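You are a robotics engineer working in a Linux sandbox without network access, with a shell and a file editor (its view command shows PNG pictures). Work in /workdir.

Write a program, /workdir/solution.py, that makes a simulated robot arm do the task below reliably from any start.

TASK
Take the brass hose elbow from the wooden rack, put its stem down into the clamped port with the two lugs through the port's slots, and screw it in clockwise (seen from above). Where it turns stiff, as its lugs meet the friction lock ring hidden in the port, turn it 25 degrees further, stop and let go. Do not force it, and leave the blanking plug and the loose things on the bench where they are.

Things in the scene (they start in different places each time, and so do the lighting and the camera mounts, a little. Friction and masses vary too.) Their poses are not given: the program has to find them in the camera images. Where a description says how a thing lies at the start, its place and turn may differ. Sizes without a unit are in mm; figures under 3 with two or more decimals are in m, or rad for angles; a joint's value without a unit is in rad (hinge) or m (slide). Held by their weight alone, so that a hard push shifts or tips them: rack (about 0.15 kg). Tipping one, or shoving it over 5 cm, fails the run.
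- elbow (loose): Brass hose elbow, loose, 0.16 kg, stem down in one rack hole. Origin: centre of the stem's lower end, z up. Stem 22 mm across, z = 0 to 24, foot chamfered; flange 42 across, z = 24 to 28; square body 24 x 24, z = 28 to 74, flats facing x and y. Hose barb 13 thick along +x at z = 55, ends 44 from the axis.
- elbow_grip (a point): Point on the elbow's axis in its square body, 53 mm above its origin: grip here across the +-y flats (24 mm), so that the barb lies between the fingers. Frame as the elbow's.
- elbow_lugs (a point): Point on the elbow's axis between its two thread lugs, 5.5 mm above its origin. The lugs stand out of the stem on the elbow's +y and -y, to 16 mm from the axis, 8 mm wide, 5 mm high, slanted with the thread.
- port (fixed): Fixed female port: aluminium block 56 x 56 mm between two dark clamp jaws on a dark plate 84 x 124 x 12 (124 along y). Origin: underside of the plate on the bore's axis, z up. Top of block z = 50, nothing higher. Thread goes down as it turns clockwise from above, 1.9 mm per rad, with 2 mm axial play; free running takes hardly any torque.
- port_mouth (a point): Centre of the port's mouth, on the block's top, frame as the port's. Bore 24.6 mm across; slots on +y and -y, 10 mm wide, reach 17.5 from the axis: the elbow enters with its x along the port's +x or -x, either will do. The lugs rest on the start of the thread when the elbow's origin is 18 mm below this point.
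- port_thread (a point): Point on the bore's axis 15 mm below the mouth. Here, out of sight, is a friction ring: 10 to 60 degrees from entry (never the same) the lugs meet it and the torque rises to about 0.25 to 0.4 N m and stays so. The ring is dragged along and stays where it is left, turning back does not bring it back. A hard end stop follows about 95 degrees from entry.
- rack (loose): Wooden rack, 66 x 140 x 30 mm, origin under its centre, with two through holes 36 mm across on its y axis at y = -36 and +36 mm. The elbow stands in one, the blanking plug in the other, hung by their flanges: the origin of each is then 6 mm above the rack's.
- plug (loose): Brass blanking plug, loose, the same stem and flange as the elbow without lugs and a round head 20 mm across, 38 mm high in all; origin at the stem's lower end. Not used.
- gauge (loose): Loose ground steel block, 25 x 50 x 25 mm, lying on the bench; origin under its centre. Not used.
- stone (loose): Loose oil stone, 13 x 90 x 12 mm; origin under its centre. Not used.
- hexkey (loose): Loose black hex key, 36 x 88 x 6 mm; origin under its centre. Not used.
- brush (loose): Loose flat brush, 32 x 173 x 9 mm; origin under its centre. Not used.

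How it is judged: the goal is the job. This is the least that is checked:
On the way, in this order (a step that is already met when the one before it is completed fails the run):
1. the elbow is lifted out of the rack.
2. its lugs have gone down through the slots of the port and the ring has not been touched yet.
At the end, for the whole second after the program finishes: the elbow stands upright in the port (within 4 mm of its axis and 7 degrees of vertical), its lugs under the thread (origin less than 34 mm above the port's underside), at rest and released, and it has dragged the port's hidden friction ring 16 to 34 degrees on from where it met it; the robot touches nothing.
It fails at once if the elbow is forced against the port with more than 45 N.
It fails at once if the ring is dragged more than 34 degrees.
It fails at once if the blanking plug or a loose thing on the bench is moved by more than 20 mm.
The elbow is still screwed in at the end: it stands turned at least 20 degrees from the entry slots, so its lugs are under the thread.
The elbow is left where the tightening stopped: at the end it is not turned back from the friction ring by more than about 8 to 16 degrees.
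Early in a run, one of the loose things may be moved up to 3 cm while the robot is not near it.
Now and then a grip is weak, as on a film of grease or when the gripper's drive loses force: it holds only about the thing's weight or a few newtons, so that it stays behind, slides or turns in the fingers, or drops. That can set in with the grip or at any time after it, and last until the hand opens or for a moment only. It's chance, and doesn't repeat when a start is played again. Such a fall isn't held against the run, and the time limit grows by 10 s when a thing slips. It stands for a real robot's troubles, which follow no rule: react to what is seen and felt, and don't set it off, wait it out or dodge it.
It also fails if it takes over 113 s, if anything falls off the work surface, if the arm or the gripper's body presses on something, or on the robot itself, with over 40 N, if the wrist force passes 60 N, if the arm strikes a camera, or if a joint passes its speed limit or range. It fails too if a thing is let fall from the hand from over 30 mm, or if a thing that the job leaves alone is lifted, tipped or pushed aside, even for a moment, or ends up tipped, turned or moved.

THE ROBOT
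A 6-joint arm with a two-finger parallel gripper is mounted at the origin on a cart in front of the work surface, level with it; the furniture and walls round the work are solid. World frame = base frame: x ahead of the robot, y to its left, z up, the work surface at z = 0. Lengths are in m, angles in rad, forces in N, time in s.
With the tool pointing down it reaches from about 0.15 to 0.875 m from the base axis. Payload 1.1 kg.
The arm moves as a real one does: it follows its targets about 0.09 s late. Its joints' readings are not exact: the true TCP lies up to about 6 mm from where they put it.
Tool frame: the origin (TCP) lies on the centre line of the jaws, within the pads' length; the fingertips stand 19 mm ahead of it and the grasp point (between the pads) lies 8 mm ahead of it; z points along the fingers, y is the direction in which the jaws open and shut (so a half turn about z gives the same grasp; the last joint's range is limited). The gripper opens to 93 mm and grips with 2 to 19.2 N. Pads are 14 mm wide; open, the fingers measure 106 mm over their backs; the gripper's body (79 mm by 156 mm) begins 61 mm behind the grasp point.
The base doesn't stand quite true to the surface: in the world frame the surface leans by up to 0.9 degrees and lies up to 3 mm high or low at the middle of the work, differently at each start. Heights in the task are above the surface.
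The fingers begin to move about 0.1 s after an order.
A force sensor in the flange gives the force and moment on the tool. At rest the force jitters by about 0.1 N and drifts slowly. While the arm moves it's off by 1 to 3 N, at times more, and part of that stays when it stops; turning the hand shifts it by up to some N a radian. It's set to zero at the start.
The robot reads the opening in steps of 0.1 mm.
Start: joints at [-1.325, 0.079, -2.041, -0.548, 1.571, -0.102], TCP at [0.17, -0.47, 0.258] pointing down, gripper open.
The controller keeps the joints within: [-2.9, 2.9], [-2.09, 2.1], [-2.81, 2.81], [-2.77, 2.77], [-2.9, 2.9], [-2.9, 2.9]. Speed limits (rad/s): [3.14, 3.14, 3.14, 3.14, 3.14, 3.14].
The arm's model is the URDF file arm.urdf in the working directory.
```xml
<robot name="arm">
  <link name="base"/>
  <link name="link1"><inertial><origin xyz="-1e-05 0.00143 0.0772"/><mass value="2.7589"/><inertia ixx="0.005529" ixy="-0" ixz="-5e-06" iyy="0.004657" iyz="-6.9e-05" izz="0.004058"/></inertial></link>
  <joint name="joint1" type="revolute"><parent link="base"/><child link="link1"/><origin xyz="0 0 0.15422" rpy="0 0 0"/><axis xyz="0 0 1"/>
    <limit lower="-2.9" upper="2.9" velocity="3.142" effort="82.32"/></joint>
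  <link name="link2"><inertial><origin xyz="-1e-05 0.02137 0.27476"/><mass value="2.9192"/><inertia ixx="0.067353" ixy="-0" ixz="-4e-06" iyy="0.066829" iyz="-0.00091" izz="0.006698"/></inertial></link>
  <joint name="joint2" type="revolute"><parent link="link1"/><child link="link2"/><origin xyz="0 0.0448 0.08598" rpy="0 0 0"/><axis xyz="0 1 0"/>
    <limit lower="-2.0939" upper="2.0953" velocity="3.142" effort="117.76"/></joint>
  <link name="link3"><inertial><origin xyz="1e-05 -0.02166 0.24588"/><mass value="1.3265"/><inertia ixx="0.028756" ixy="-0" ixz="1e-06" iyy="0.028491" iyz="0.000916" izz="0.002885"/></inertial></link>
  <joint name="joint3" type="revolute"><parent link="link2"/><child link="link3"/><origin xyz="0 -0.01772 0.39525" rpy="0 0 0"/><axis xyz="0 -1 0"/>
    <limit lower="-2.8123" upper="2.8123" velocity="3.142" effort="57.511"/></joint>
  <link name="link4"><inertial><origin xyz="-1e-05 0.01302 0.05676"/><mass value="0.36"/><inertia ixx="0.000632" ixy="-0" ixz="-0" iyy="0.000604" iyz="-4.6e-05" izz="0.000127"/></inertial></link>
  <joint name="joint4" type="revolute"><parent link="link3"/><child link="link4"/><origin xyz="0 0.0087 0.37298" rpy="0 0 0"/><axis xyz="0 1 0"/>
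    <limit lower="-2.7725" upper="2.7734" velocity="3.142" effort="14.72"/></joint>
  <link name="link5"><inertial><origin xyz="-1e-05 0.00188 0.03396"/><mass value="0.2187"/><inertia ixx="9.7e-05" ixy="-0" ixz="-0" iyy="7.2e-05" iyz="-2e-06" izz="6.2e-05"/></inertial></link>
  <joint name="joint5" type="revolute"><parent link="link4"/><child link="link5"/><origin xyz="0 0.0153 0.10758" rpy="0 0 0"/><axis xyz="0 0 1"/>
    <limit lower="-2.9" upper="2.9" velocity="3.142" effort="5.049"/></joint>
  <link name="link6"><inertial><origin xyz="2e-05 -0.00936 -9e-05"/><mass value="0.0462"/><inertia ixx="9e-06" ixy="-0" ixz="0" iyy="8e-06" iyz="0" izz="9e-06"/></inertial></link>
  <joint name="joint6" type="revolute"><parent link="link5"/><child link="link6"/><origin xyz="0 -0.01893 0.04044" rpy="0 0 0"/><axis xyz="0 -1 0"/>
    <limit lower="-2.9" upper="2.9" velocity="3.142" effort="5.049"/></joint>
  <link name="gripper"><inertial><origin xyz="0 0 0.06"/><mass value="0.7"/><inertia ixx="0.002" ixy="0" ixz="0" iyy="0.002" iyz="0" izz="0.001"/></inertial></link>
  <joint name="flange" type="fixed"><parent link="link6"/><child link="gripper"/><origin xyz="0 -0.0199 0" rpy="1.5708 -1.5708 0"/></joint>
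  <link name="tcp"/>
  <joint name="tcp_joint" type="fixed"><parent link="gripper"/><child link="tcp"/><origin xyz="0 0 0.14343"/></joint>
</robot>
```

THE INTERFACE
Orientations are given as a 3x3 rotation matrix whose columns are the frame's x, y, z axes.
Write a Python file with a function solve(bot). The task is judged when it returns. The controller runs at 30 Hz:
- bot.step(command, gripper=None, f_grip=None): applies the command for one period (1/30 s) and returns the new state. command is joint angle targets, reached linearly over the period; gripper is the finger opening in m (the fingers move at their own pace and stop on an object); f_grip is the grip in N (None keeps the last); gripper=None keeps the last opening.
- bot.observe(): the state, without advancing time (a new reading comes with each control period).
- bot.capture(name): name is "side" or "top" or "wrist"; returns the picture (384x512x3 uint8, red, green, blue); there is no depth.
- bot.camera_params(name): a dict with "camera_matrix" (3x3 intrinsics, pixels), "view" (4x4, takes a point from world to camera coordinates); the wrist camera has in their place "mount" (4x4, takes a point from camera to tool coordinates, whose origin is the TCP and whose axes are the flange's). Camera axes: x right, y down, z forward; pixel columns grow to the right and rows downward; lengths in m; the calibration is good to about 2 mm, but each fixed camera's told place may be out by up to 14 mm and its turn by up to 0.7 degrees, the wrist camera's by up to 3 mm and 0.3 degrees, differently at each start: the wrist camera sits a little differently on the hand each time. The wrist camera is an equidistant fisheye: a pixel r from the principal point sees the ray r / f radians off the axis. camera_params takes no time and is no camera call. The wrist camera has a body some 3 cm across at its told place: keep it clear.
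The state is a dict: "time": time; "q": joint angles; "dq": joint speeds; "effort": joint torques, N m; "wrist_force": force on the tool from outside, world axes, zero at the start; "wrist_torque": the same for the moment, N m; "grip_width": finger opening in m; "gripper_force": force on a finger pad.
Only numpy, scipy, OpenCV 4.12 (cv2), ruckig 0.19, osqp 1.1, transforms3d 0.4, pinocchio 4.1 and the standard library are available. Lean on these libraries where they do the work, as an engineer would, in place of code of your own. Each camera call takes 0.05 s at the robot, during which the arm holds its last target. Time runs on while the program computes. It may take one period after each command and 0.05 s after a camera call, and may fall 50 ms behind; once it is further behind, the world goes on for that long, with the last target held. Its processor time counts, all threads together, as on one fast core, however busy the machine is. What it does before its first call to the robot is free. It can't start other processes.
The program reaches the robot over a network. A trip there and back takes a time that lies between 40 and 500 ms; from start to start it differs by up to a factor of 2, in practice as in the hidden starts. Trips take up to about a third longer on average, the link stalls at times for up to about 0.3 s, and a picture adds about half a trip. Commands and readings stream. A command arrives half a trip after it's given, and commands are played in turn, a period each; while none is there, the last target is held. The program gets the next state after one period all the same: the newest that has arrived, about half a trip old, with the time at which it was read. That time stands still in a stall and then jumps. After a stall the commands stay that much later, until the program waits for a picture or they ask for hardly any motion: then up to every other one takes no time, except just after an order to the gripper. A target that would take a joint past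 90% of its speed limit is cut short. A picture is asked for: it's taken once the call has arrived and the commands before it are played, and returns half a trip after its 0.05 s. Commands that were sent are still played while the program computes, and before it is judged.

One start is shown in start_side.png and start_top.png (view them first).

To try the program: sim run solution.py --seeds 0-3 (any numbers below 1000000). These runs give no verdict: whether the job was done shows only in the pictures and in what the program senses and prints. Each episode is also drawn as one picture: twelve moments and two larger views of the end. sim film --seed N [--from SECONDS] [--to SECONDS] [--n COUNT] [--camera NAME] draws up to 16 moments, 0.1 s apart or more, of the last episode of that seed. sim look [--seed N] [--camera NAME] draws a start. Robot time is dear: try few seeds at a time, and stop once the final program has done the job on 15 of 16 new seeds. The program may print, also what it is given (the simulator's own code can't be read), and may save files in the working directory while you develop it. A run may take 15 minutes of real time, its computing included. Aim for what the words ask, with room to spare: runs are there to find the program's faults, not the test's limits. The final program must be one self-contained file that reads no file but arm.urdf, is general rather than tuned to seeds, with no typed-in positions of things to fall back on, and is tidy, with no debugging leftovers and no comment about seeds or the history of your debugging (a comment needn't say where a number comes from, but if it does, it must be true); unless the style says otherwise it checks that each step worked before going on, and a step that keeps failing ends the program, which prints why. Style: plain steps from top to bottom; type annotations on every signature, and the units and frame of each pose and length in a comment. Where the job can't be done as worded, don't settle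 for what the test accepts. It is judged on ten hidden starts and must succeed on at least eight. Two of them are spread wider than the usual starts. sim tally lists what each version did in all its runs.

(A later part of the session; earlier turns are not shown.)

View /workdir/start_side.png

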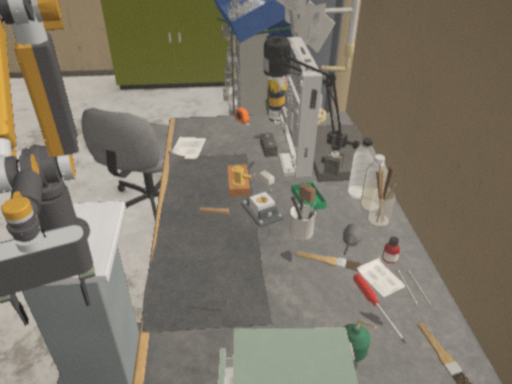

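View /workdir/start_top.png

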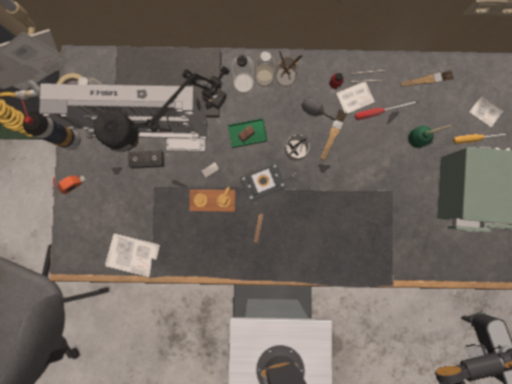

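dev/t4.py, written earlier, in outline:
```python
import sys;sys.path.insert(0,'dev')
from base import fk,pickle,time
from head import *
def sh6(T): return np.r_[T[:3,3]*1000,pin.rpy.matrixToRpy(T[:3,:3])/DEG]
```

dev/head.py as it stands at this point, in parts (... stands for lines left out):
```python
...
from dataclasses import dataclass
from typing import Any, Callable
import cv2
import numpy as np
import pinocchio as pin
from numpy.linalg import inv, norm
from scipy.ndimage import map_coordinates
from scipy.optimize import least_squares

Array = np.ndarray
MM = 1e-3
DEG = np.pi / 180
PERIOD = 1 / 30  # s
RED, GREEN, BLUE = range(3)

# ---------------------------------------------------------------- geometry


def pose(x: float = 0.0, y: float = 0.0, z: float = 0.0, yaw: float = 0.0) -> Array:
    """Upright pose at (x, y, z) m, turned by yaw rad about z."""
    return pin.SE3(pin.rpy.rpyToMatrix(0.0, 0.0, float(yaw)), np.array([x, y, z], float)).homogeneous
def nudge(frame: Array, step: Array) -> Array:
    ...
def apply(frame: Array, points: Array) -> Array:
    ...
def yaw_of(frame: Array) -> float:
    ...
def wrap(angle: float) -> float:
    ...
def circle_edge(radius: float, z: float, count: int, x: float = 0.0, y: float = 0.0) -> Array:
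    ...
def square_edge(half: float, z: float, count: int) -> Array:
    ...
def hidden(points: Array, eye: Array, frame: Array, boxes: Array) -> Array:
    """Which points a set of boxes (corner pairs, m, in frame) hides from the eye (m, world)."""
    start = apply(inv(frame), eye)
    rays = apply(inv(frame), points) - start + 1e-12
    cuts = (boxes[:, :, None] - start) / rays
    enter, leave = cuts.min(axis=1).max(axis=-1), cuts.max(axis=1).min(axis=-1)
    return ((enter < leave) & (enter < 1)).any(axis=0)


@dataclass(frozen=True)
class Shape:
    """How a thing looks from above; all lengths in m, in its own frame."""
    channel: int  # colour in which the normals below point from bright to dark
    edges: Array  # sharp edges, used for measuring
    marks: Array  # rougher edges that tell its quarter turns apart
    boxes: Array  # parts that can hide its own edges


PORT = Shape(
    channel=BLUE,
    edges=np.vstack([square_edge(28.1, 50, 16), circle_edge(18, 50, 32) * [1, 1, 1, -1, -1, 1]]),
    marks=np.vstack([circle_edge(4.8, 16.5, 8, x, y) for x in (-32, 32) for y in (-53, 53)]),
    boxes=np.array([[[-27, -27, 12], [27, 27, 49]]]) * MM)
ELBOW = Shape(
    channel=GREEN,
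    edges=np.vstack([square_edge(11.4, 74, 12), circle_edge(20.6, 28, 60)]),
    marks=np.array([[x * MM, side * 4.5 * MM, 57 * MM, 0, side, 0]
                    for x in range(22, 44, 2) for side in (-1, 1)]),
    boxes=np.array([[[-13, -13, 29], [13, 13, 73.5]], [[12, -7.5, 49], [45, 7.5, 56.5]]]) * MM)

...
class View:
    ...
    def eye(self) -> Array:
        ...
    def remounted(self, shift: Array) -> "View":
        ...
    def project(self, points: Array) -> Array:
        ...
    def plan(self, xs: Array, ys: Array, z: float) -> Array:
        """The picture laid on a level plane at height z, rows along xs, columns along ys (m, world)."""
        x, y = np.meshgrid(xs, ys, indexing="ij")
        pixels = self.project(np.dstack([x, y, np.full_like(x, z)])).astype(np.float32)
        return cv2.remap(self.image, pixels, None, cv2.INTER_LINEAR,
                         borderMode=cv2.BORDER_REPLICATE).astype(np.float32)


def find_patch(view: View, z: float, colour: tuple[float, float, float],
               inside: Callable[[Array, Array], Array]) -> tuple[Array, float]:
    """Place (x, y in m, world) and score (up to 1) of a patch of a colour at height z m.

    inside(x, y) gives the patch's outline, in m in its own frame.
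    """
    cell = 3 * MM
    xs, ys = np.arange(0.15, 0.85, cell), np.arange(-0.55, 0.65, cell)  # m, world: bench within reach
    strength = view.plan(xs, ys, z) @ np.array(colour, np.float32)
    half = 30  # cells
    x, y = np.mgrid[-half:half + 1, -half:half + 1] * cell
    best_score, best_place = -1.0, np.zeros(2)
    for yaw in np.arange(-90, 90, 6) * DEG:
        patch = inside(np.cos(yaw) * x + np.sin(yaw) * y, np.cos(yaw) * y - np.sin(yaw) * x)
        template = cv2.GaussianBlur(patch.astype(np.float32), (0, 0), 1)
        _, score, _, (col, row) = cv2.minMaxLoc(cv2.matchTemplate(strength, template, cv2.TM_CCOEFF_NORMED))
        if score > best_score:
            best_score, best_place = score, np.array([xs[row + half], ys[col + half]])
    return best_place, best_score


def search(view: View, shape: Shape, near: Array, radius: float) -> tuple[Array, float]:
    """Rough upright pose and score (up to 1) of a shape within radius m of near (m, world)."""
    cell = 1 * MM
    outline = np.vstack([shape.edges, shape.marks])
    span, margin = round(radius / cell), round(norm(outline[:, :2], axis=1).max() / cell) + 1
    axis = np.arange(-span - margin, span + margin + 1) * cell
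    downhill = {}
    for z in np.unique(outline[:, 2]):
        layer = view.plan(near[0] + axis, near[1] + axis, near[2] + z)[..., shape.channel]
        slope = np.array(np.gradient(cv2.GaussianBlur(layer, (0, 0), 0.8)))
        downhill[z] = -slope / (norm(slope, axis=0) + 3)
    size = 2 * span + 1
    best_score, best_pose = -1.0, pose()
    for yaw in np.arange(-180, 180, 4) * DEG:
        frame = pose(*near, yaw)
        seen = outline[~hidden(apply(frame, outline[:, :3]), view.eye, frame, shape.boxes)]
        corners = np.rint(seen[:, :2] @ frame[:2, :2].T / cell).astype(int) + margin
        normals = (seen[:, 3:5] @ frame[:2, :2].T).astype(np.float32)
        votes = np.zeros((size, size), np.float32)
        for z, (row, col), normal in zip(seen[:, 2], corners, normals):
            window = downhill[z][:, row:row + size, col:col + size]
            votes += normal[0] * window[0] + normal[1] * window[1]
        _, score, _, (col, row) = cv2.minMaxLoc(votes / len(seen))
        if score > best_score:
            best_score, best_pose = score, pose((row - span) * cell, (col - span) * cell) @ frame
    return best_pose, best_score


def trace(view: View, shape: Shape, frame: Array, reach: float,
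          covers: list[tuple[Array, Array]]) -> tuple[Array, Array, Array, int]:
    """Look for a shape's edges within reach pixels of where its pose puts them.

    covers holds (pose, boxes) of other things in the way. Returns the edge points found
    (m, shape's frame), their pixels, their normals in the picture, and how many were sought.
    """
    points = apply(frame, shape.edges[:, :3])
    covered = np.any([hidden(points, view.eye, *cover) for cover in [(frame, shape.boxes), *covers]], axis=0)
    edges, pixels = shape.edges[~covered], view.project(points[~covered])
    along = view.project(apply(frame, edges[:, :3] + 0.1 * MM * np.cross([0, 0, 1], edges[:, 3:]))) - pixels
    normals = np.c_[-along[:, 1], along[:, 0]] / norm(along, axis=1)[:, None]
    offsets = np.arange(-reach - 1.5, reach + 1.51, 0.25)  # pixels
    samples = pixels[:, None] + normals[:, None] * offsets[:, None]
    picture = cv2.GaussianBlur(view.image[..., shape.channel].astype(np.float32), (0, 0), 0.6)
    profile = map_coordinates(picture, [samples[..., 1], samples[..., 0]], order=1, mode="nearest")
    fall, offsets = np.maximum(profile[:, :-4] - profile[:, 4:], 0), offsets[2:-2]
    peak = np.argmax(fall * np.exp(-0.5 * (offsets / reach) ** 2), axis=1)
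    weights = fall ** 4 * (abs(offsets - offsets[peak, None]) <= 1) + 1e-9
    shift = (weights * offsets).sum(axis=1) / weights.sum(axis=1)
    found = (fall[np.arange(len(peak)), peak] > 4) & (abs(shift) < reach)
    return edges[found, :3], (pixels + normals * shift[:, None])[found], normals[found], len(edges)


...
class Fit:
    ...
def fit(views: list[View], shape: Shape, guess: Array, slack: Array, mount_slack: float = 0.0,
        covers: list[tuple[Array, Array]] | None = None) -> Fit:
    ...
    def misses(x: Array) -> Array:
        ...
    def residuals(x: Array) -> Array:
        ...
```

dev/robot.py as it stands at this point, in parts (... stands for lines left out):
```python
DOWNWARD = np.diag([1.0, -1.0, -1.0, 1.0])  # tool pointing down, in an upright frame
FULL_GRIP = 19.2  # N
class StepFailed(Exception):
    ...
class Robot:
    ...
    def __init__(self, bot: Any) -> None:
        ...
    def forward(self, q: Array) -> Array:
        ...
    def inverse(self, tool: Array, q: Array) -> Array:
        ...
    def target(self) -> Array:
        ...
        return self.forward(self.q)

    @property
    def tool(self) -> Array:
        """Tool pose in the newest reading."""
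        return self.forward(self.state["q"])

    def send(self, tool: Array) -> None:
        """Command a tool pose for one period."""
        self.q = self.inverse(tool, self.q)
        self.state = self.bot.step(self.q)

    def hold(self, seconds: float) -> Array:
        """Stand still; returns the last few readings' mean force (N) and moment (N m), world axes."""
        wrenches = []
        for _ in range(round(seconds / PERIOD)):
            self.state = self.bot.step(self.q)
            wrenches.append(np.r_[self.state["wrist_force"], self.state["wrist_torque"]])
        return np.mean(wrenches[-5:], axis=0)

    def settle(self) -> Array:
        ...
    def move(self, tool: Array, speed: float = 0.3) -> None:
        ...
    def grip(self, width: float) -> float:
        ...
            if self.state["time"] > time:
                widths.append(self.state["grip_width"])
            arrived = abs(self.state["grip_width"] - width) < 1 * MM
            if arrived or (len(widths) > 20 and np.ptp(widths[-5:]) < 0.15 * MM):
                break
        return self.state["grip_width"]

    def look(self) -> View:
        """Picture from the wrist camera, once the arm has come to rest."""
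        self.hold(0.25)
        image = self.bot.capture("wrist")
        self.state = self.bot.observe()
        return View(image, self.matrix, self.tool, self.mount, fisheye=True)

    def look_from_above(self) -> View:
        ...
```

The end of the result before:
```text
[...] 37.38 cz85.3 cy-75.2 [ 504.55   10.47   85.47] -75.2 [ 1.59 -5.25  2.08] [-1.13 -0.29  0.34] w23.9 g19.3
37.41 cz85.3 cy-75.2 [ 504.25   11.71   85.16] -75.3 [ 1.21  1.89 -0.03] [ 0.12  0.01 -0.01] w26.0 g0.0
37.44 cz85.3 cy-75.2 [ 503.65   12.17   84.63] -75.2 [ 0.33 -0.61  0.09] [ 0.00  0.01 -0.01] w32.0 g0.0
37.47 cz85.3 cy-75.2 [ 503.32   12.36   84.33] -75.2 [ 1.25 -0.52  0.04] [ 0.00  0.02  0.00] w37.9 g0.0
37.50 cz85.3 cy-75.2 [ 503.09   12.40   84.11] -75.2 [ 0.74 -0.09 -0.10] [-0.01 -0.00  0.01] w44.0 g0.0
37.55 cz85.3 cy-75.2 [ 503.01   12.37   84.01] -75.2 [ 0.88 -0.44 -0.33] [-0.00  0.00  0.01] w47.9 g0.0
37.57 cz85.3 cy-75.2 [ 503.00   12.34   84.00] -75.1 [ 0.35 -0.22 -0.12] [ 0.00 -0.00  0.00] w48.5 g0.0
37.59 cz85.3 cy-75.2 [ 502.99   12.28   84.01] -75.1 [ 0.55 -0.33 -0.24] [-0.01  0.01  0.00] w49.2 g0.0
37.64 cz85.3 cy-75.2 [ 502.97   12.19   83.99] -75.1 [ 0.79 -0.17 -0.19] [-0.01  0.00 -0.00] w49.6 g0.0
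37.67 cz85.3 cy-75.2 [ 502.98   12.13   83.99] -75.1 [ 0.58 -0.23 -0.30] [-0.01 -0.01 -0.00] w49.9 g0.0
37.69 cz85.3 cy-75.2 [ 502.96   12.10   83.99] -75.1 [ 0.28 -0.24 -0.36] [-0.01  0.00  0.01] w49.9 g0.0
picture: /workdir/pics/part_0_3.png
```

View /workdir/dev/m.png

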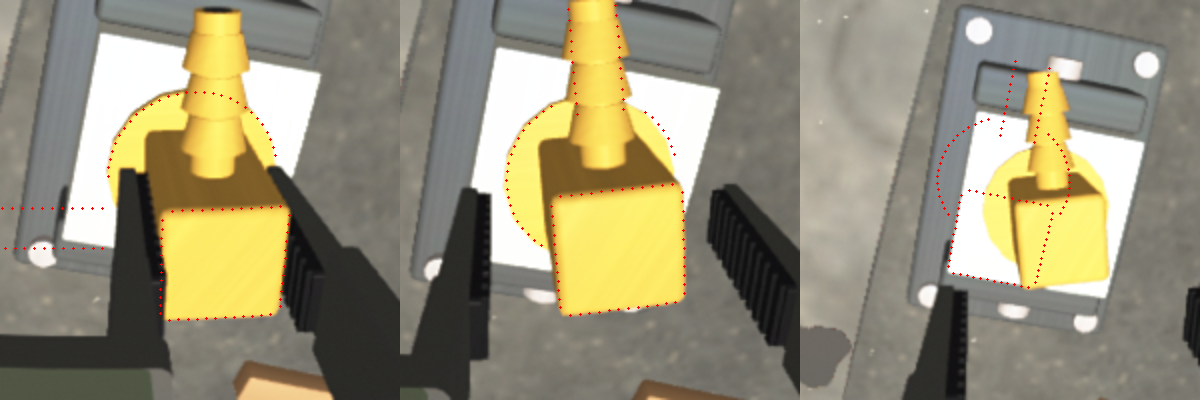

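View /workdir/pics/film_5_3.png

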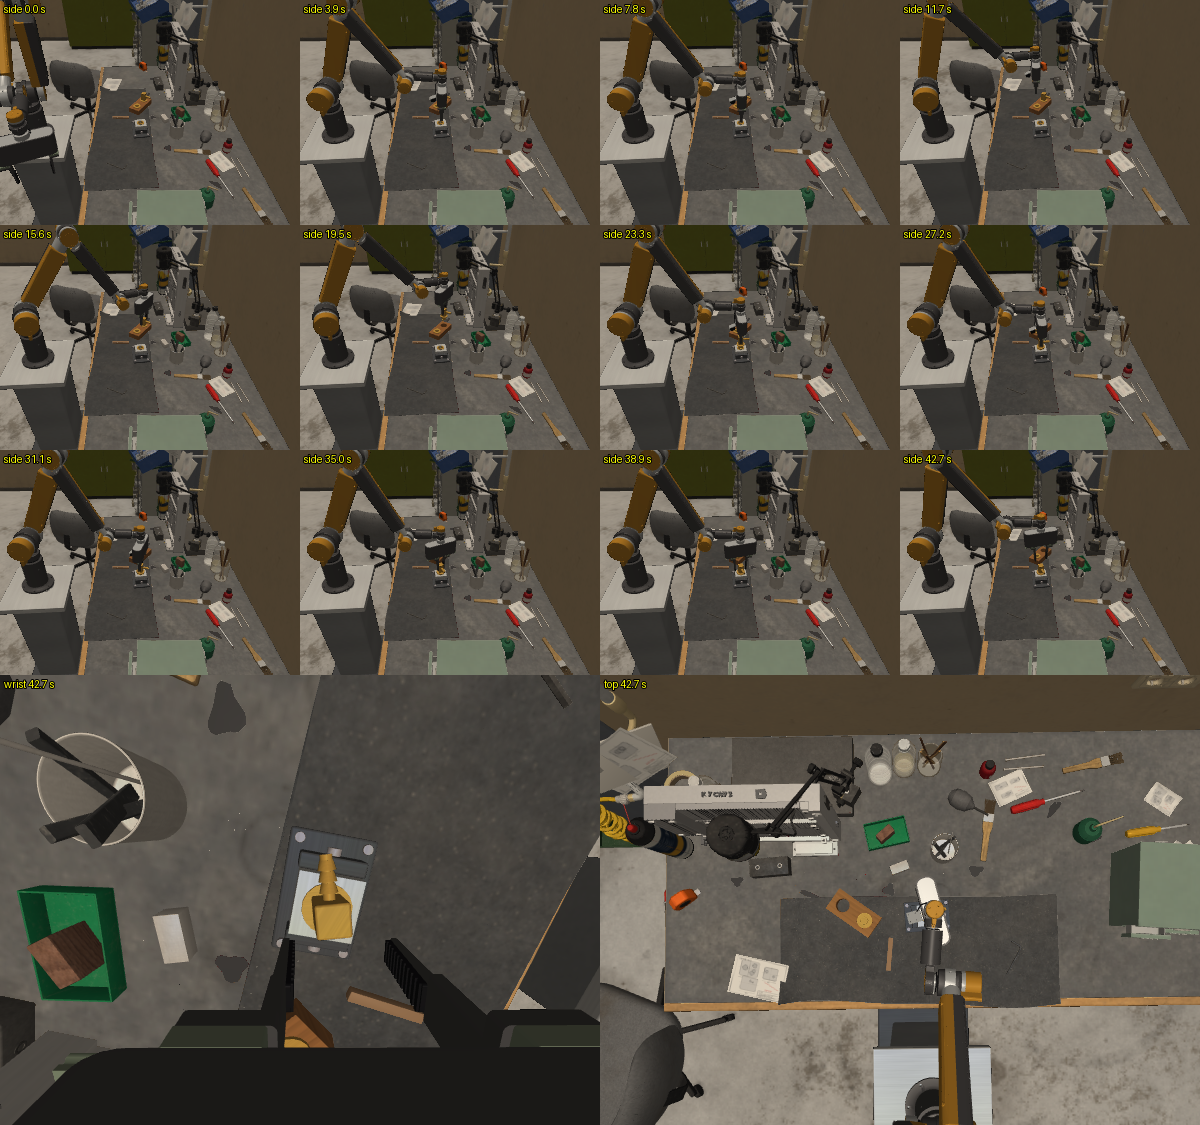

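```bash
cd /workdir; python - <<'E'
s=open('dev/head.py').read()
s=s.replace("RED, GREEN, BLUE = range(3)\n","""ORANGE = np.array([1, 0, -1], np.float32)  # weights of red, green and blue
YELLOW = np.array([0, 1, -1], np.float32)
BLUE = np.array([0, 0, 1], np.float32)
""")
s=s.replace("channel: int  # colour in which the normals below point from bright to dark","colour: Array  # the colour that fades along the normals below")
s=s.replace("channel=BLUE","colour=BLUE").replace("channel=GREEN","colour=YELLOW")
s=s.replace("near[2] + z)[..., shape.channel]","near[2] + z) @ shape.colour").replace("view.image[..., shape.channel].astype(np.float32)","cv2.transform(view.image.astype(np.float32), shape.colour[None])")
s=s.replace("colour: tuple[float, float, float]","colour: Array").replace("@ np.array(colour, np.float32)","@ colour")
open('dev/head.py','w').write(s)
s=open('dev/robot.py').read()
s=s.replace('''    def send(self''','''    @property
    def fingers(self) -> tuple[Array, Array]:
        """Tool pose and boxes (corner pairs, m, tool frame) round the two fingers."""
        half = self.state["grip_width"] / 2
        boxes = np.array([[[-8, 0, -45], [8, 8, 20]], [[-9, 0, -45], [9, 13, -5]]]) * MM + [0, half, 0]
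        return self.tool, np.vstack([boxes, boxes * [1, -1, 1]])

    @property
    def wrench(self) -> Array:
        """Newest force (N) and moment (N m, about the flange) on the tool, world axes."""
        return np.r_[self.state["wrist_force"], self.state["wrist_torque"]]

    def send(self''').replace('''wrenches.append(np.r_[self.state["wrist_force"], self.state["wrist_torque"]])''','wrenches.append(self.wrench)')
open('dev/robot.py','w').write(s)
E
cat > dev/t7.py <<'E'
import sys;sys.path.insert(0,'dev')
from t4 import *
out=[]
BULK=np.array([[[-22,-15,0],[22,15,29]],[[-15,-22,0],[15,22,29]],[[-13,-13,29],[13,13,75]],[[12,-8,48],[46,8,62]]])*MM
for f,port in('7967c',nudge(pose(.50527,.01087,-.00248,4.44*DEG),np.r_[0,0,0,.2*DEG,-.64*DEG,0])),('424b3',nudge(pose(.443,.00328,.00217,-18.4*DEG),np.r_[0,0,0,-.2*DEG,.48*DEG,0])):
  log,views=pickle.load(open(f'dev/r_{f}.pkl','rb'))
  for t,w,v in views[5:7]:
    v=View(**v);T,s=search(v,ELBOW,np.r_[v.tool[:2,3],port[2,3]+.006],.09);G=fit([v],ELBOW,T,np.array([5*MM]*3+[.7*DEG]*2+[5*DEG]));print(s,sh6(G.frame),G.support)
  for t,w,v in views[7:]:
    v=View(**v);b=np.array([[[-8, 0, -45], [8, 8, 20]], [[-9, 0, -45], [9, 13, -5]]]) * MM + [0, w/2, 0];fing=(v.tool,np.vstack([b,b*[1,-1,1]]))
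    g=v.tool@np.diag([1.,-1,-1,1])@pose(z=-.058)
    if w>.03:g,s=search(v,ELBOW,port[:3,3]+[0,0,.03],.015);print(s)
    G=fit([v],ELBOW,g,np.array([3*MM,1*MM,3*MM,.3*DEG,3*DEG,3*DEG]),covers=[fing])
    print(round(t,1),sh6(np.diag([1.,-1,-1,1])@inv(v.tool)@G.frame),round(G.support,2),end=' ')
    if t>21:
        P=fit([v],PORT,port,np.array([2*MM,2*MM,.3*MM,.1*DEG,.1*DEG,.3*DEG]),covers=[fing,(G.frame,BULK)]);print(sh6(inv(port)@P.frame),round(P.support,2),sh6(inv(P.frame)@G.frame),end='')
        im=cv2.resize(v.image[140:330,210:400],None,fx=3,fy=3)
        for S,T,c in(ELBOW,G.frame,[fing]),(PORT,P.frame,[fing,(G.frame,BULK)]):
            for p in v.project(apply(T,trace(v,S,T,2,c)[0])):cv2.circle(im,tuple(((p-[210,140])*3+1).round().astype(int)),1,(255,0,0),-1)
        out.append(im)
    print()
cv2.imwrite('dev/m.png',np.vstack([np.hstack(out[:3]),np.hstack(out[3:6])])[...,::-1])
E
python dev/t7.py
```

View /workdir/dev/m.png

```text
0.6810381412506104 [534.99 238.73   6.07   0.76  -0.25 -33.6 ] 0.927710843373494
0.8193148374557495 [534.72 238.61   4.65   0.48   0.28 -33.45] 1.0
17.5 [  0.1   -0.09 -57.26  -0.19   0.63   0.24] 1.0 
18.9 [  0.05  -0.08 -57.42  -0.16   0.59   0.26] 1.0 
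21.1 [ -0.07   0.01 -57.22  -0.12   0.79   0.26] 0.98 [ 0.09  0.06  0.19 -0.01 -0.   -0.01] 1.0 [-0.6   0.06 54.89 -0.08  0.89  0.27]
28.7 [ -0.93   0.18 -56.84  -0.06   1.78   0.01] 1.0 [-0.01 -0.06  0.07  0.   -0.   -0.03] 1.0 [-0.68  0.29 33.64 -0.05  1.77  0.05]
36.9 [ -0.53   0.13 -57.    -0.04   1.36   0.48] 1.0 [ 0.03  0.    0.03  0.   -0.01 -0.06] 1.0 [  0.28   0.49  30.92   0.     1.34 -79.07]
0.7404580116271973
39.9 [  0.72   1.1  -56.13   0.16   6.08   5.49] 0.97 [ 0.01  0.09 -0.12  0.01 -0.01 -0.03] 1.0 [ -0.29   0.75  30.47  -0.04   6.17 -73.98]
0.723722517490387
41.2 [   0.1     0.03 -116.54    0.06    6.02    5.75] 0.93 [ 0.86 -0.66  1.08  0.01 -0.   -0.03] 1.0 [ -0.54   1.08  29.59  -0.     6.05 -73.8 ]
0.7936508655548096 [559.19 108.81  13.34  -1.85   0.11 -26.87] 0.8125
0.8234121203422546 [558.01 107.84   8.31  -0.86   1.57 -28.25] 1.0
19.0 [ -0.12  -0.19 -56.69  -0.3    1.05   0.3 ] 1.0 
20.6 [ -1.48  -0.03 -57.85  -0.23   3.02   0.25] 1.0 
22.8 [ -2.13  -0.13 -57.95  -0.26   3.47   0.24] 0.97 [-0.08  0.13 -0.    0.    0.   -0.14] 1.0 [-2.15 -0.08 54.64 -0.27  3.51  0.4 ]
30.0 [ -0.2    0.13 -57.88  -0.14   1.64  -0.05] 0.97 [-0.18  0.07  0.01  0.    0.   -0.06] 1.0 [-0.54  0.15 37.95 -0.14  1.71  0.03]
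```

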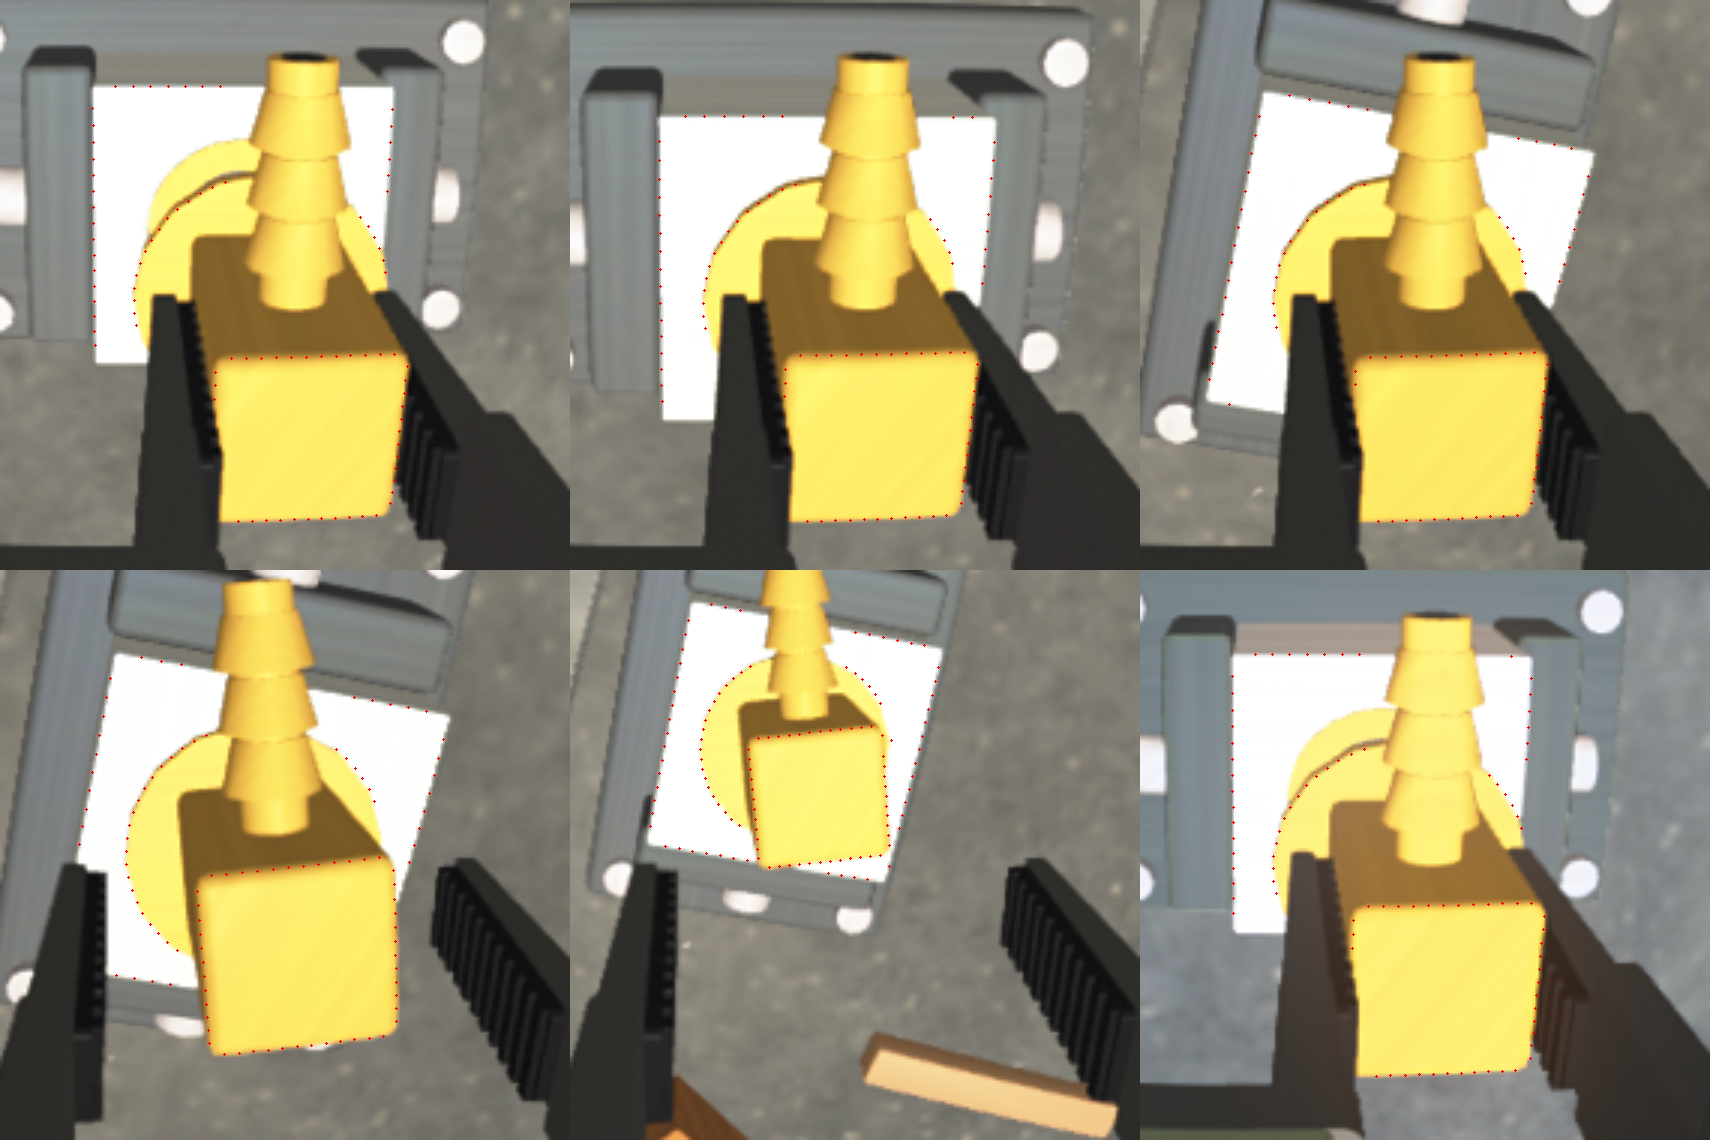

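```bash
cd /workdir; sed -i 's/square_edge(11.4, 74, 12), circle_edge(20.6, 28, 60)/square_edge(11.5, 74, 12), circle_edge(20.75, 28, 72)/' dev/head.py
cat > dev/task.py <<'E'


# ---------------------------------------------------------------- the task

MOUTH_HEIGHT = 50 * MM  # port frame: top of the block
SEAT_HEIGHT = 32 * MM  # port frame: elbow's origin with the lugs on the start of the thread
RACK_HEIGHT = 6 * MM  # elbow's origin above the bench while it hangs in the rack
CARRY_HEIGHT = 66 * MM  # elbow's origin above the bench on the way to the port
THREAD_LEAD = 1.9 * MM  # m per rad
GRASP = pose(z=58 * MM) @ DOWNWARD  # tool pose in the elbow's frame, pads round its grip point
BODY_WIDTH = 24 * MM  # across the gripped flats
OPEN_WIDTH = 50 * MM
PAD_WIDTH = 14 * MM
FLANGE_DEPTH = 143.4 * MM  # from the TCP back to the force sensor, along the tool's z
ELBOW_WEIGHT = 0.16 * 9.81  # N
ELBOW_BULK = np.array([[[-22, -15, 0], [22, 15, 29]], [[-15, -22, 0], [15, 22, 29]],  # m, elbow frame
                       [[-13, -13, 29], [13, 13, 75]], [[12, -8, 48], [46, 8, 62]]]) * MM
RING_TURN = 25 * DEG
WIND_UP = 1 * DEG  # taken up between the first stiffness and the ring moving
STIFF_TORQUE = 0.14  # N m
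JAM_TORQUE = 0.7  # N m

# How far off a guessed pose may be, along (m) and about (rad) its own x, y and z.
STANDING = np.r_[np.array([5, 5, 5]) * MM, np.array([0.5, 0.5, 5]) * DEG]
LEANING = np.r_[np.array([3, 3, 2]) * MM, np.array([3, 3, 5]) * DEG]
GRIPPED = np.r_[np.array([3, 1, 3]) * MM, np.array([0.3, 3, 3]) * DEG]
MEASURED = np.r_[np.array([2, 2, 0.3]) * MM, np.array([0.1, 0.1, 0.3]) * DEG]


class Setback(StepFailed):
    """A step went wrong in a way that taking hold of the elbow afresh may cure."""


def require(condition: bool, why_not: str, failure: type[StepFailed] = StepFailed) -> None:
    """End the step unless the condition holds."""
    if not condition:
        raise failure(why_not)


def lean_of(frame: Array) -> float:
    """Angle (rad) between a pose's z axis and its parent's."""
    return float(np.arccos(np.clip(frame[2, 2], -1, 1)))


def survey(robot: Robot) -> tuple[Array, Array]:
    """Rough places (x, y in m, world) of the rack and the port, from the top camera."""
    view = robot.look_from_above()
    rack, rack_score = find_patch(view, 30 * MM, ORANGE, rack_top)
    port, port_score = find_patch(view, MOUTH_HEIGHT, BLUE, port_top)
    require(rack_score > 0.7, "the top camera does not show the rack")
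    require(port_score > 0.6, "the top camera does not show the port")
    return rack, port


def rack_top(x: Array, y: Array) -> Array:
    """Which points (m, rack frame) lie on the rack's top."""
    return (abs(x) < 33 * MM) & (abs(y) < 70 * MM)


def port_top(x: Array, y: Array) -> Array:
    """Which points (m, port frame) lie on the bright top of the port's block."""
    return (abs(x) < 28 * MM) & (abs(y) < 28 * MM) & (np.hypot(x, y) > 18 * MM)


def measure_port(robot: Robot, place: Array) -> Array:
    """Pose of the port near place (x, y in m, world).

    Looking at it with the hand turned three ways also corrects the wrist camera's mount.
    """
    robot.move(pose(*place, 0.13) @ DOWNWARD)
    guess, score = search(robot.look(), PORT, np.r_[place, 0], 45 * MM)
    require(score > 0.45, "the wrist camera does not show the port")
    views = []
    for yaw in (-70 * DEG, 0.0, 70 * DEG):
        robot.move(pose(*guess[:2, 3], 0.11, yaw) @ DOWNWARD)
        views.append(robot.look())
    port = fit(views, PORT, guess, STANDING, mount_slack=3 * MM)
    require(port.support > 0.7, "the views of the port do not agree")
    robot.mount = pose(*port.mount_shift) @ robot.mount
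    print("DBG port", score, port.support, sh6(port.frame), port.mount_shift / MM)
    # Of the two ways in, take the one that leaves the last joint most room to turn clockwise.
    roomiest = np.arctan2(place[1], place[0]) + 40 * DEG
    return port.frame @ pose(yaw=0.0 if abs(wrap(yaw_of(port.frame) - roomiest)) < 90 * DEG else np.pi)


def spot_elbow(robot: Robot, view: View, places: list[Array], radius: float, slack: Array) -> Array | None:
    """Pose of the elbow, if it stands within radius m of one of the places (m, world)."""
    for place in places:
        guess, score = search(view, ELBOW, place, radius)
        elbow = fit([view], ELBOW, guess, slack, covers=[robot.fingers])
        print("DBG spot", round(score, 2), round(elbow.support, 2), sh6(elbow.frame))
        if score > 0.45 and elbow.support > 0.7:
            return elbow.frame
    return None


def find_in_rack(robot: Robot, rack: Array, port: Array) -> Array:
    """Pose of the elbow in the rack, which lies near rack (x, y in m, world)."""
    for yaw in (0.0, 50 * DEG, -50 * DEG):
        robot.move(pose(*rack, 0.14, yaw) @ pose(x=-25 * MM) @ DOWNWARD)
        elbow = spot_elbow(robot, robot.look(), [np.r_[rack, port[2, 3] + RACK_HEIGHT]], 90 * MM, STANDING)
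        if elbow is not None:
            return elbow
    raise StepFailed("the elbow is not standing in the rack")


def grasp_on(elbow: Array) -> Array:
    """Tool pose that grips the elbow, barb towards the camera unless the last joint forbids it."""
    awkward = abs(wrap(yaw_of(elbow) - np.arctan2(elbow[1, 3], elbow[0, 3]))) > 150 * DEG
    return elbow @ pose(yaw=np.pi if awkward else 0.0) @ GRASP


def measure_held(robot: Robot, view: View, held: Array) -> Array:
    """Pose of the elbow in the tool frame, where it was last known to be at held."""
    require(robot.state["grip_width"] > BODY_WIDTH - 3 * MM, "the elbow is not between the fingers", Setback)
    elbow = fit([view], ELBOW, view.tool @ held, GRIPPED, covers=[robot.fingers])
    pivot = pose(z=53 * MM)  # elbow frame: it swings about the grip point
    slips = [(slide, swing) for swing in (0, 10, -10, 20, -20) for slide in (0, -6, 6, -12, -18, -24, -30)]
    for slide, swing in slips[1:]:
        if elbow.support > 0.9:
            break
        guess = nudge(view.tool @ held @ pivot, np.r_[0, 0, slide * MM, 0, swing * DEG, 0]) @ inv(pivot)
        other = fit([view], ELBOW, guess, GRIPPED, covers=[robot.fingers])
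        elbow = other if other.support > elbow.support else elbow
    print("DBG held", round(robot.state["time"], 1), round(elbow.support, 2), sh6(DOWNWARD @ inv(view.tool) @ elbow.frame), robot.state["gripper_force"])
    require(elbow.support > 0.7, "the elbow cannot be made out in the hand", Setback)
    return inv(view.tool) @ elbow.frame


def close_on(robot: Robot, elbow: Array) -> Array:
    """Bring the open fingers round the elbow and grip; returns its pose in the tool frame."""
    robot.move(grasp_on(elbow), speed=0.06)
    robot.settle()
    width = robot.grip(0.0)
    require(abs(width - BODY_WIDTH) < 2 * MM, f"the fingers closed to {width / MM:.1f} mm", Setback)
    return inv(robot.target) @ elbow


def pick_up(robot: Robot, elbow: Array, port: Array) -> Array:
    """Lift the standing elbow to carrying height; returns its pose in the tool frame."""
    robot.move(pose(z=47 * MM) @ grasp_on(elbow))
    robot.grip(OPEN_WIDTH)
    closer = fit([robot.look()], ELBOW, elbow, STANDING, covers=[robot.fingers])
    require(closer.support > 0.7, "the elbow is no longer where it was seen", Setback)
    held = close_on(robot, closer.frame)
    robot.move(pose(z=port[2, 3] + CARRY_HEIGHT - closer.frame[2, 3]) @ robot.target, speed=0.04)
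    return measure_held(robot, robot.look(), held)


def measure_in_port(robot: Robot, port: Array, held: Array) -> tuple[Array, Array]:
    """Fresh poses of the port (world) and the held elbow (tool frame), from one picture."""
    view = robot.look()
    held = measure_held(robot, view, held)
    seen = fit([view], PORT, port, MEASURED, covers=[robot.fingers, (view.tool @ held, ELBOW_BULK)])
    print("DBG inport", round(seen.support, 2), sh6(inv(port) @ seen.frame), sh6(inv(seen.frame) @ view.tool @ held))
    return (seen.frame if seen.support > 0.8 else port), held


class Guide:
    """Leads the held elbow along and about the port's axis, giving way to side forces."""

    def __init__(self, robot: Robot, port: Array, held: Array, free: Array) -> None:
        self.robot, self.port = robot, port
        self.held = held  # elbow's pose, tool frame
        self.free = free  # wrench read while the held elbow touches nothing
        start = inv(port) @ robot.target @ held
        self.place = start[:3, 3].copy()  # m, port frame: commanded origin of the elbow
        self.angle = -yaw_of(start)  # rad, commanded, clockwise from the slots

    @property
    def elbow(self) -> Array:
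        """Pose of the elbow in the port's frame, by the newest joint readings."""
        return inv(self.port) @ self.robot.tool @ self.held

    def load(self) -> tuple[Array, float]:
        """Force on the lugs (N, port frame) and torque against clockwise turning (N m)."""
        force, moment = (self.robot.wrench - self.free).reshape(2, 3) @ self.port[:3, :3]
        sensor = apply(inv(self.port) @ self.robot.tool, np.r_[0, 0, -FLANGE_DEPTH])
        lever = apply(self.elbow, np.r_[0, 0, 5.5 * MM]) - sensor
        # Over this long lever the moments give the side force far better than the force readings.
        force[:2] = np.r_[moment[1], -moment[0]] / lever[2]
        return force, (moment - np.cross(lever, force))[2]

    def step(self, sink: float = 0.0, turn: float = 0.0, press: Array | None = None) -> None:
        """One period of sinking at sink m/s and screwing at turn rad/s.

        With press (N, port frame) the height gives way too, and the elbow leans on the port with that force.
        """
        force = self.load()[0]
        excess = force * [1, 1, 0] if press is None else force + press
        ignored = np.array([0.4, 0.4, 1.2])  # N
        give = np.clip((excess - np.clip(excess, -ignored, ignored)) * 0.3 * MM, -1.5 * MM, 1.5 * MM)  # m/s
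        self.place += (give - [0, 0, sink + THREAD_LEAD * turn]) * PERIOD
        self.angle += turn * PERIOD
        self.robot.send(self.port @ pose(*self.place, -self.angle) @ inv(self.held))


def lower(guide: Guide) -> None:
    """Lower the elbow into the port until something stops it."""
    while guide.place[2] > SEAT_HEIGHT - 3 * MM:
        near_seat = guide.elbow[2, 3] < SEAT_HEIGHT + 2 * MM
        if guide.load()[0][2] > (3.0 if near_seat else 6.0):
            break
        guide.step(sink=(2 if guide.place[2] < SEAT_HEIGHT + 2 * MM else 5) * MM)
    guide.place[2] = guide.elbow[2, 3] + 0.5 * MM
    for _ in range(15):
        guide.step()


def insert(robot: Robot, port: Array, held: Array) -> Guide:
    """Carry the elbow (at held, tool frame) to the port and put its lugs down through the slots."""
    robot.move(port @ pose(z=CARRY_HEIGHT) @ inv(held), speed=0.2)
    for x, y in np.array([[0, 0], [1, 0], [-1, 0], [0, 1], [0, -1]]) * MM:  # port frame
        port, held = measure_in_port(robot, port, held)
        robot.move(port @ pose(x, y, MOUTH_HEIGHT + 3 * MM) @ inv(held), speed=0.02)
        free = robot.hold(0.4)
        lower(Guide(robot, port, held, free))
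        port, held = measure_in_port(robot, port, held)
        guide = Guide(robot, port, held, free)
        if guide.elbow[2, 3] < SEAT_HEIGHT + 2.5 * MM:
            return guide
        print(f"The elbow stopped {(guide.elbow[2, 3] - SEAT_HEIGHT) / MM:.0f} mm short of the thread; trying again.")
        robot.move(port @ pose(*guide.place[:2], MOUTH_HEIGHT + 6 * MM) @ inv(held), speed=0.015)
    raise StepFailed("the lugs do not go through the slots")


def screw(guide: Guide, ring: float | None) -> float | None:
    """Turn clockwise until the ring has been dragged far enough or the grip gives.

    ring, like the result, is where the elbow first turned stiff (rad from the slots), if it has.
    """
    robot = guide.robot
    square = robot.state["grip_width"]  # m: opening while the flats lie square on the pads
    stiff_since = None
    while guide.angle < (90 * DEG if ring is None else ring + WIND_UP + RING_TURN):
        guide.step(turn=10 * DEG, press=np.zeros(3))
        # An elbow that turns in the fingers prises them apart.
        twist = (robot.state["grip_width"] - square) / PAD_WIDTH
        angle, torque = -yaw_of(guide.elbow) - twist, guide.load()[1]
        if abs(twist) > 3 * DEG or torque > JAM_TORQUE:
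            break
        if torque < STIFF_TORQUE:
            stiff_since = None
        elif stiff_since is None:
            stiff_since = angle
        elif ring is None and angle > stiff_since + 3 * DEG:
            ring = stiff_since
    robot.settle()
    print("DBG screw", robot.state["time"], guide.load(), twist / DEG)
    return ring


def let_go(guide: Guide) -> Array:
    """Take the load off the elbow and open the fingers; returns the pose it is left in."""
    robot = guide.robot
    for _ in range(12):
        guide.step(turn=-5 * DEG, press=np.zeros(3))
    # The barb's weight tips the loose elbow, less so if the stem already rests on that side of the bore.
    barb = np.r_[np.cos(guide.angle), -np.sin(guide.angle), 0]
    for _ in range(60):
        guide.step(press=1.5 * barb - [0, 0, 2.5])
    print("DBG letgo", robot.state["time"], guide.load(), sh6(guide.elbow))
    robot.ease_open(OPEN_WIDTH)
    elbow = spot_elbow(robot, robot.look(), [(guide.port @ guide.elbow)[:3, 3]], 12 * MM, LEANING)
    require(elbow is not None, "the released elbow cannot be made out in the port")
    print("DBG left", sh6(inv(guide.port) @ elbow))
    return elbow


def take_hold_in_port(robot: Robot, port: Array, elbow: Array) -> Guide:
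    """Grip the elbow where it leans in the port and stand it upright."""
    free = robot.hold(0.2) - [0, 0, ELBOW_WEIGHT, 0, 0, 0]
    held = close_on(robot, elbow)
    leaning = inv(port) @ elbow
    robot.move(port @ pose(z=leaning[2, 3], yaw=yaw_of(leaning)) @ inv(held), speed=0.006)
    return Guide(robot, *measure_in_port(robot, port, held), free)


def tighten(guide: Guide) -> None:
    """Drag the ring through its turn, gripping afresh whenever the elbow slips, and let go."""
    robot, port, ring = guide.robot, guide.port, None
    for _ in range(4):
        ring = screw(guide, ring)
        port, held = measure_in_port(robot, port, guide.held)
        reached = -yaw_of(inv(port) @ robot.tool @ held)
        elbow = let_go(guide)
        if ring is not None and reached - ring > RING_TURN - 3 * DEG:
            print(f"Met the ring {ring / DEG:.1f} degrees from the slots and turned {(reached - ring) / DEG:.1f} further.")
            return
        print("The elbow slipped in the fingers; gripping afresh.")
        guide = take_hold_in_port(robot, port, elbow)
    raise StepFailed("the elbow could not be turned far enough")


def solve(bot: Any) -> None:
    """Do the whole job, or stop and print why not."""
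    cv2.setNumThreads(1)
    robot = Robot(bot)
    try:
        rack, port_place = survey(robot)
        port = measure_port(robot, port_place)
        elbow = find_in_rack(robot, rack, port)
        held = pick_up(robot, elbow, port)
        guide = insert(robot, port, held)
        tighten(guide)
        robot.move(pose(z=70 * MM) @ robot.target, speed=0.08)
        robot.settle()
    except StepFailed as failure:
        print(f"Stopped: {failure}.")
E
python - <<'E'
s=open('dev/robot.py').read()
s=s.replace('''    def look(self''','''    def ease_open(self, width: float) -> None:
        """Open to width m, slowly at first so that the fingers do not flick what they held."""
        start = self.state["grip_width"]
        for force in np.linspace(FULL_GRIP, 2.0, 12):
            self.state = self.bot.step(self.q, f_grip=force)
        for opening in np.linspace(start - 1 * MM, start + 3 * MM, 15):
            self.state = self.bot.step(self.q, gripper=max(opening, 0.0))
        self.grip(width)

    def look(self''')
open('dev/robot.py','w').write(s)
E
cat >> dev/rec.py <<'E'
np.set_printoptions(precision=2,suppress=True,linewidth=200)
def sh6(T): return np.r_[T[:3,3]*1000,pin.rpy.matrixToRpy(T[:3,:3])/DEG].round(1)
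E
cat > dev/go.sh <<'E'
cat dev/head.py dev/robot.py dev/task.py dev/rec.py $2 > dev/try.py; sim run dev/try.py --seeds $1
E
sh dev/go.sh 3-6
```

```text
seed 3: ran (57.95 s, 0.59 s of it while the program computed)
  peaks (forces smoothed over 0.04 s; joint_speed as a share of its limit): {'wrist_N': 5.24, 'joint_speed': 0.76}
  printed:
    DBG port 0.8934859037399292 1.0 [ 505.3   10.8   -2.4   -0.2    0.6 -175.6] [ 0.06 -0.23]
    DBG spot 0.69 0.96 [534.8 238.8   4.5   0.8  -0.2 -33.7]
    DBG held 18.7 1.0 [ -0.1  -0.2 -57.5  -0.1   0.2   0.1] 19.19694721698761
    DBG held 20.7 1.0 [  0.2  -0.  -56.8  -0.2   0.3   0. ] 19.196949005126953
    DBG inport 1.0 [-0.1  0.2  0.1 -0.  -0.   0. ] [ 0.6 -0.3 66.9 -0.1  0.1 -0.2]
    DBG held 28.6 0.97 [  0.3   0.  -56.4  -0.    0.    0. ] 19.199860990047455
    DBG inport 1.0 [ 0.1 -0.2  0.  -0.  -0.  -0. ] [-0.6  0.3 32.3  0.2 -0.2 -0. ]
    DBG screw 36.0833 (array([-0.49, -0.07,  3.45]), np.float64(0.3535446220748714)) 3.3231552117587757
    DBG held 36.9 0.98 [ -0.2   0.2 -56.5   0.2   1.3   9.5] 19.783780867874015
    DBG inport 1.0 [ 0.1  0.  -0.   0.  -0.   0.1] [  0.1   0.8  30.5   0.3   1.2 -57.6]
    DBG letgo 39.325 (array([ 0.6 ,  0.8 , -1.94]), np.float64(0.25896888970017573)) [ -0.1   0.   30.6  -0.    0.  -65. ]
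    DBG spot 0.84 1.0 [504.9  11.7  27.3   0.8   3.3 -49.3]
    DBG left [  0.1   1.   29.6   0.2   3.5 -53.7]
    The elbow slipped in the fingers; gripping afresh.
    DBG held 45.5 0.97 [ -0.2   0.1 -57.8  -0.    0.4   0.3] 19.19802725315094
    DBG inport 1.0 [ 0. -0.  0.  0. -0.  0.] [ -0.2   0.2  29.9  -0.    0.4 -53.6]
    DBG screw 49.0417 (array([ 3.21, -1.57,  2.9 ]), np.float64(0.35020167968241167)) 0.0
    DBG held 49.9 0.97 [  0.    0.1 -57.8   0.    0.2   0.5] 19.28240418434143
    DBG inport 1.0 [-0.   0.1 -0.1  0.  -0.  -0.1] [  0.1   0.6  29.7   0.   -0.2 -81.5]
    DBG letgo 52.2333 (array([-1.82,  4.43,  0.7 ]), np.float64(0.09598922073601544)) [  1.    0.2  29.4   0.    0.1 -79.9]
    DBG spot 0.83 0.95 [505.2  11.4  26.8   0.6   3.6 -73.4]
    DBG left [  0.3   0.7  29.1  -0.1   3.6 -78. ]
    Met the ring 55.7 degrees from the slots and turned 25.8 further.
    REC 7967c
seed 4: ran (47.79 s, 0.51 s of it while the program computed)
  peaks (forces smoothed over 0.04 s; joint_speed as a share of its limit): {'wrist_N': 9.97, 'joint_speed': 0.72}
  printed:
    DBG port 0.8718112111091614 0.96875 [443.    3.3   2.1   0.2  -0.5 161.6] [-0.7  -0.03]
    DBG spot 0.81 0.98 [558.4 108.2   8.4  -1.6   0.4 -27.3]
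    DBG held 20.6 1.0 [ -0.1   0.  -58.7   0.    0.   -0.1] 19.139935076236725
    DBG held 22.5 0.98 [ -0.3   0.  -58.9   0.1   0.1  -0.1] 19.140022695064545
    DBG inport 1.0 [-0.4  0.1  0.  -0.  -0.   0.1] [ 0.6 -0.  66.4  0.1  0.  -0. ]
    DBG held 30.8 0.97 [ -1.    0.  -59.1   0.1   0.5  -0.1] 19.183756113052368
    DBG inport 1.0 [ 0.2 -0.   0.1 -0.  -0.  -0. ] [-1.5 -0.  31.9 -0.   0.4  0. ]
    DBG screw 38.0417 (array([ 4.64,  2.31, -3.22]), np.float64(0.33735990662920184)) 0.0
    DBG held 39.1 0.97 [ -0.9   0.1 -58.8   0.1   0.7   0.3] 19.248483180999756
    DBG inport 1.0 [ 0.1  0.2  0.1 -0.  -0.  -0. ] [ -1.3   0.3  30.6  -0.    0.2 -61.7]
    DBG letgo 41.425 (array([-1.45, -0.6 , -0.61]), np.float64(0.038290016342043216)) [ -0.1   1.1  29.5  -0.    0.  -59.9]
    DBG spot 0.78 0.9 [442.6   4.1  32.6  -1.4   5.  -76. ]
    DBG left [ -0.6   0.5  30.4  -0.9   4.9 -57.5]
    Met the ring 35.8 degrees from the slots and turned 25.9 further.
    REC 424b3
seed 5: ran (44.02 s, 0.47 s of it while the program computed)
  peaks (forces smoothed over 0.04 s; joint_speed as a share of its limit): {'wrist_N': 7.65, 'joint_speed': 0.79}
  printed:
    DBG port 0.870832085609436 0.9756944444444444 [ 517.5 -106.5   -4.4    0.9    0.    -9.4] [-1.97 -0.89]
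    DBG spot 0.76 0.99 [495.1  83.1   7.9  -0.9   0.3 -46.9]
    DBG held 18.0 1.0 [ -0.4   0.1 -59.   -0.1   0.1  -0.1] 19.166969060897827
    DBG held 19.8 0.98 [ -0.4   0.1 -59.1  -0.1   0.1  -0.2] 19.16668564081192
    DBG inport 1.0 [-0.2  0.3  0.   0.  -0.  -0.1] [ 0.1 -0.5 66.  -0.  -0.   0. ]
    DBG held 27.4 0.97 [ -0.6   0.2 -59.3   0.    0.1  -0.2] 19.1718927025795
    DBG inport 1.0 [-0.  -0.3 -0.   0.   0.   0. ] [-1.1  0.6 32.1  0.1  0.1 -0. ]
    DBG screw 35.3333 (array([ 4.92,  0.14, -1.95]), np.float64(0.206781406860018)) 0.0
    DBG held 36.1 0.95 [ -0.1   0.3 -59.1   0.1  -0.1   0.1] 19.296594858169556
    DBG inport 1.0 [ 0.   0.1  0.  -0.   0.   0. ] [ -0.6   0.4  30.8  -0.1  -0.2 -71. ]
    DBG letgo 38.525 (array([0.59, 2.32, 1.08]), np.float64(-0.058447800399805516)) [  0.8   0.8  30.1   0.1  -0.  -69.3]
    DBG spot 0.72 0.91 [ 516.3 -106.2   25.8   -0.5    6.5  -75.9]
    DBG left [ -1.1   0.5  30.2  -0.9   5.7 -66.6]
    Met the ring 45.3 degrees from the slots and turned 25.8 further.
    REC 1b132
seed 6: ran (47.68 s, 0.74 s of it while the program computed)
  peaks (forces smoothed over 0.04 s; joint_speed as a share of its limit): {'wrist_N': 8.92, 'joint_speed': 0.88}
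  printed:
    DBG port 0.8927663564682007 0.9756944444444444 [497.2 -72.6   4.8   0.1   0.8  -5. ] [ 0.31 -1.07]
    DBG spot 0.71 1.0 [476.  268.7  13.5   1.4   0.6  36.4]
    DBG held 19.4 1.0 [ -0.3   0.  -58.   -0.1   0.2  -0.1] 19.180611670017242
    DBG held 22.0 0.94 [  0.1   0.1 -57.5  -0.2   0.2   0. ] 19.180629551410675
    DBG inport 1.0 [ 0.3 -0.   0.1 -0.   0.  -0.1] [ 0.   0.6 66.5 -0.  -0.   0.2]
    DBG held 29.9 0.94 [ -0.5   0.3 -57.7   0.    0.5  -0.1] 19.18661892414093
    DBG inport 1.0 [-0.2  0.   0.   0.  -0.   0.1] [-1.4  0.2 32.2  0.2  0.3 -0.1]
    DBG screw 38.3667 (array([3.58, 0.58, 1.8 ]), np.float64(0.4570722927247459)) 0.0
    DBG held 39.3 0.92 [  0.1   0.4 -57.7   0.1   0.1   0.2] 19.241833090782166
    DBG inport 1.0 [ 0.  0.  0.  0. -0. -0.] [ -0.8   0.1  30.6  -0.   -0.4 -73.6]
    DBG letgo 41.6417 (array([-0.33,  1.84,  0.15]), np.float64(0.18338768482653786)) [  0.4   0.7  30.    0.    0.  -71.8]
    DBG spot 0.71 0.91 [496.8 -72.1  34.9  -1.2   6.2 -74.2]
    DBG left [ -0.9   0.5  29.9  -0.5   5.9 -69.1]
    Met the ring 47.5 degrees from the slots and turned 26.1 further.
    REC cde60
seed 3 drawn, picture: /workdir/pics/film_9_3.png
seed 4 drawn, picture: /workdir/pics/film_9_4.png
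seed 5 drawn, picture: /workdir/pics/film_9_5.png
seed 6 drawn, picture: /workdir/pics/film_9_6.png
4 run
```

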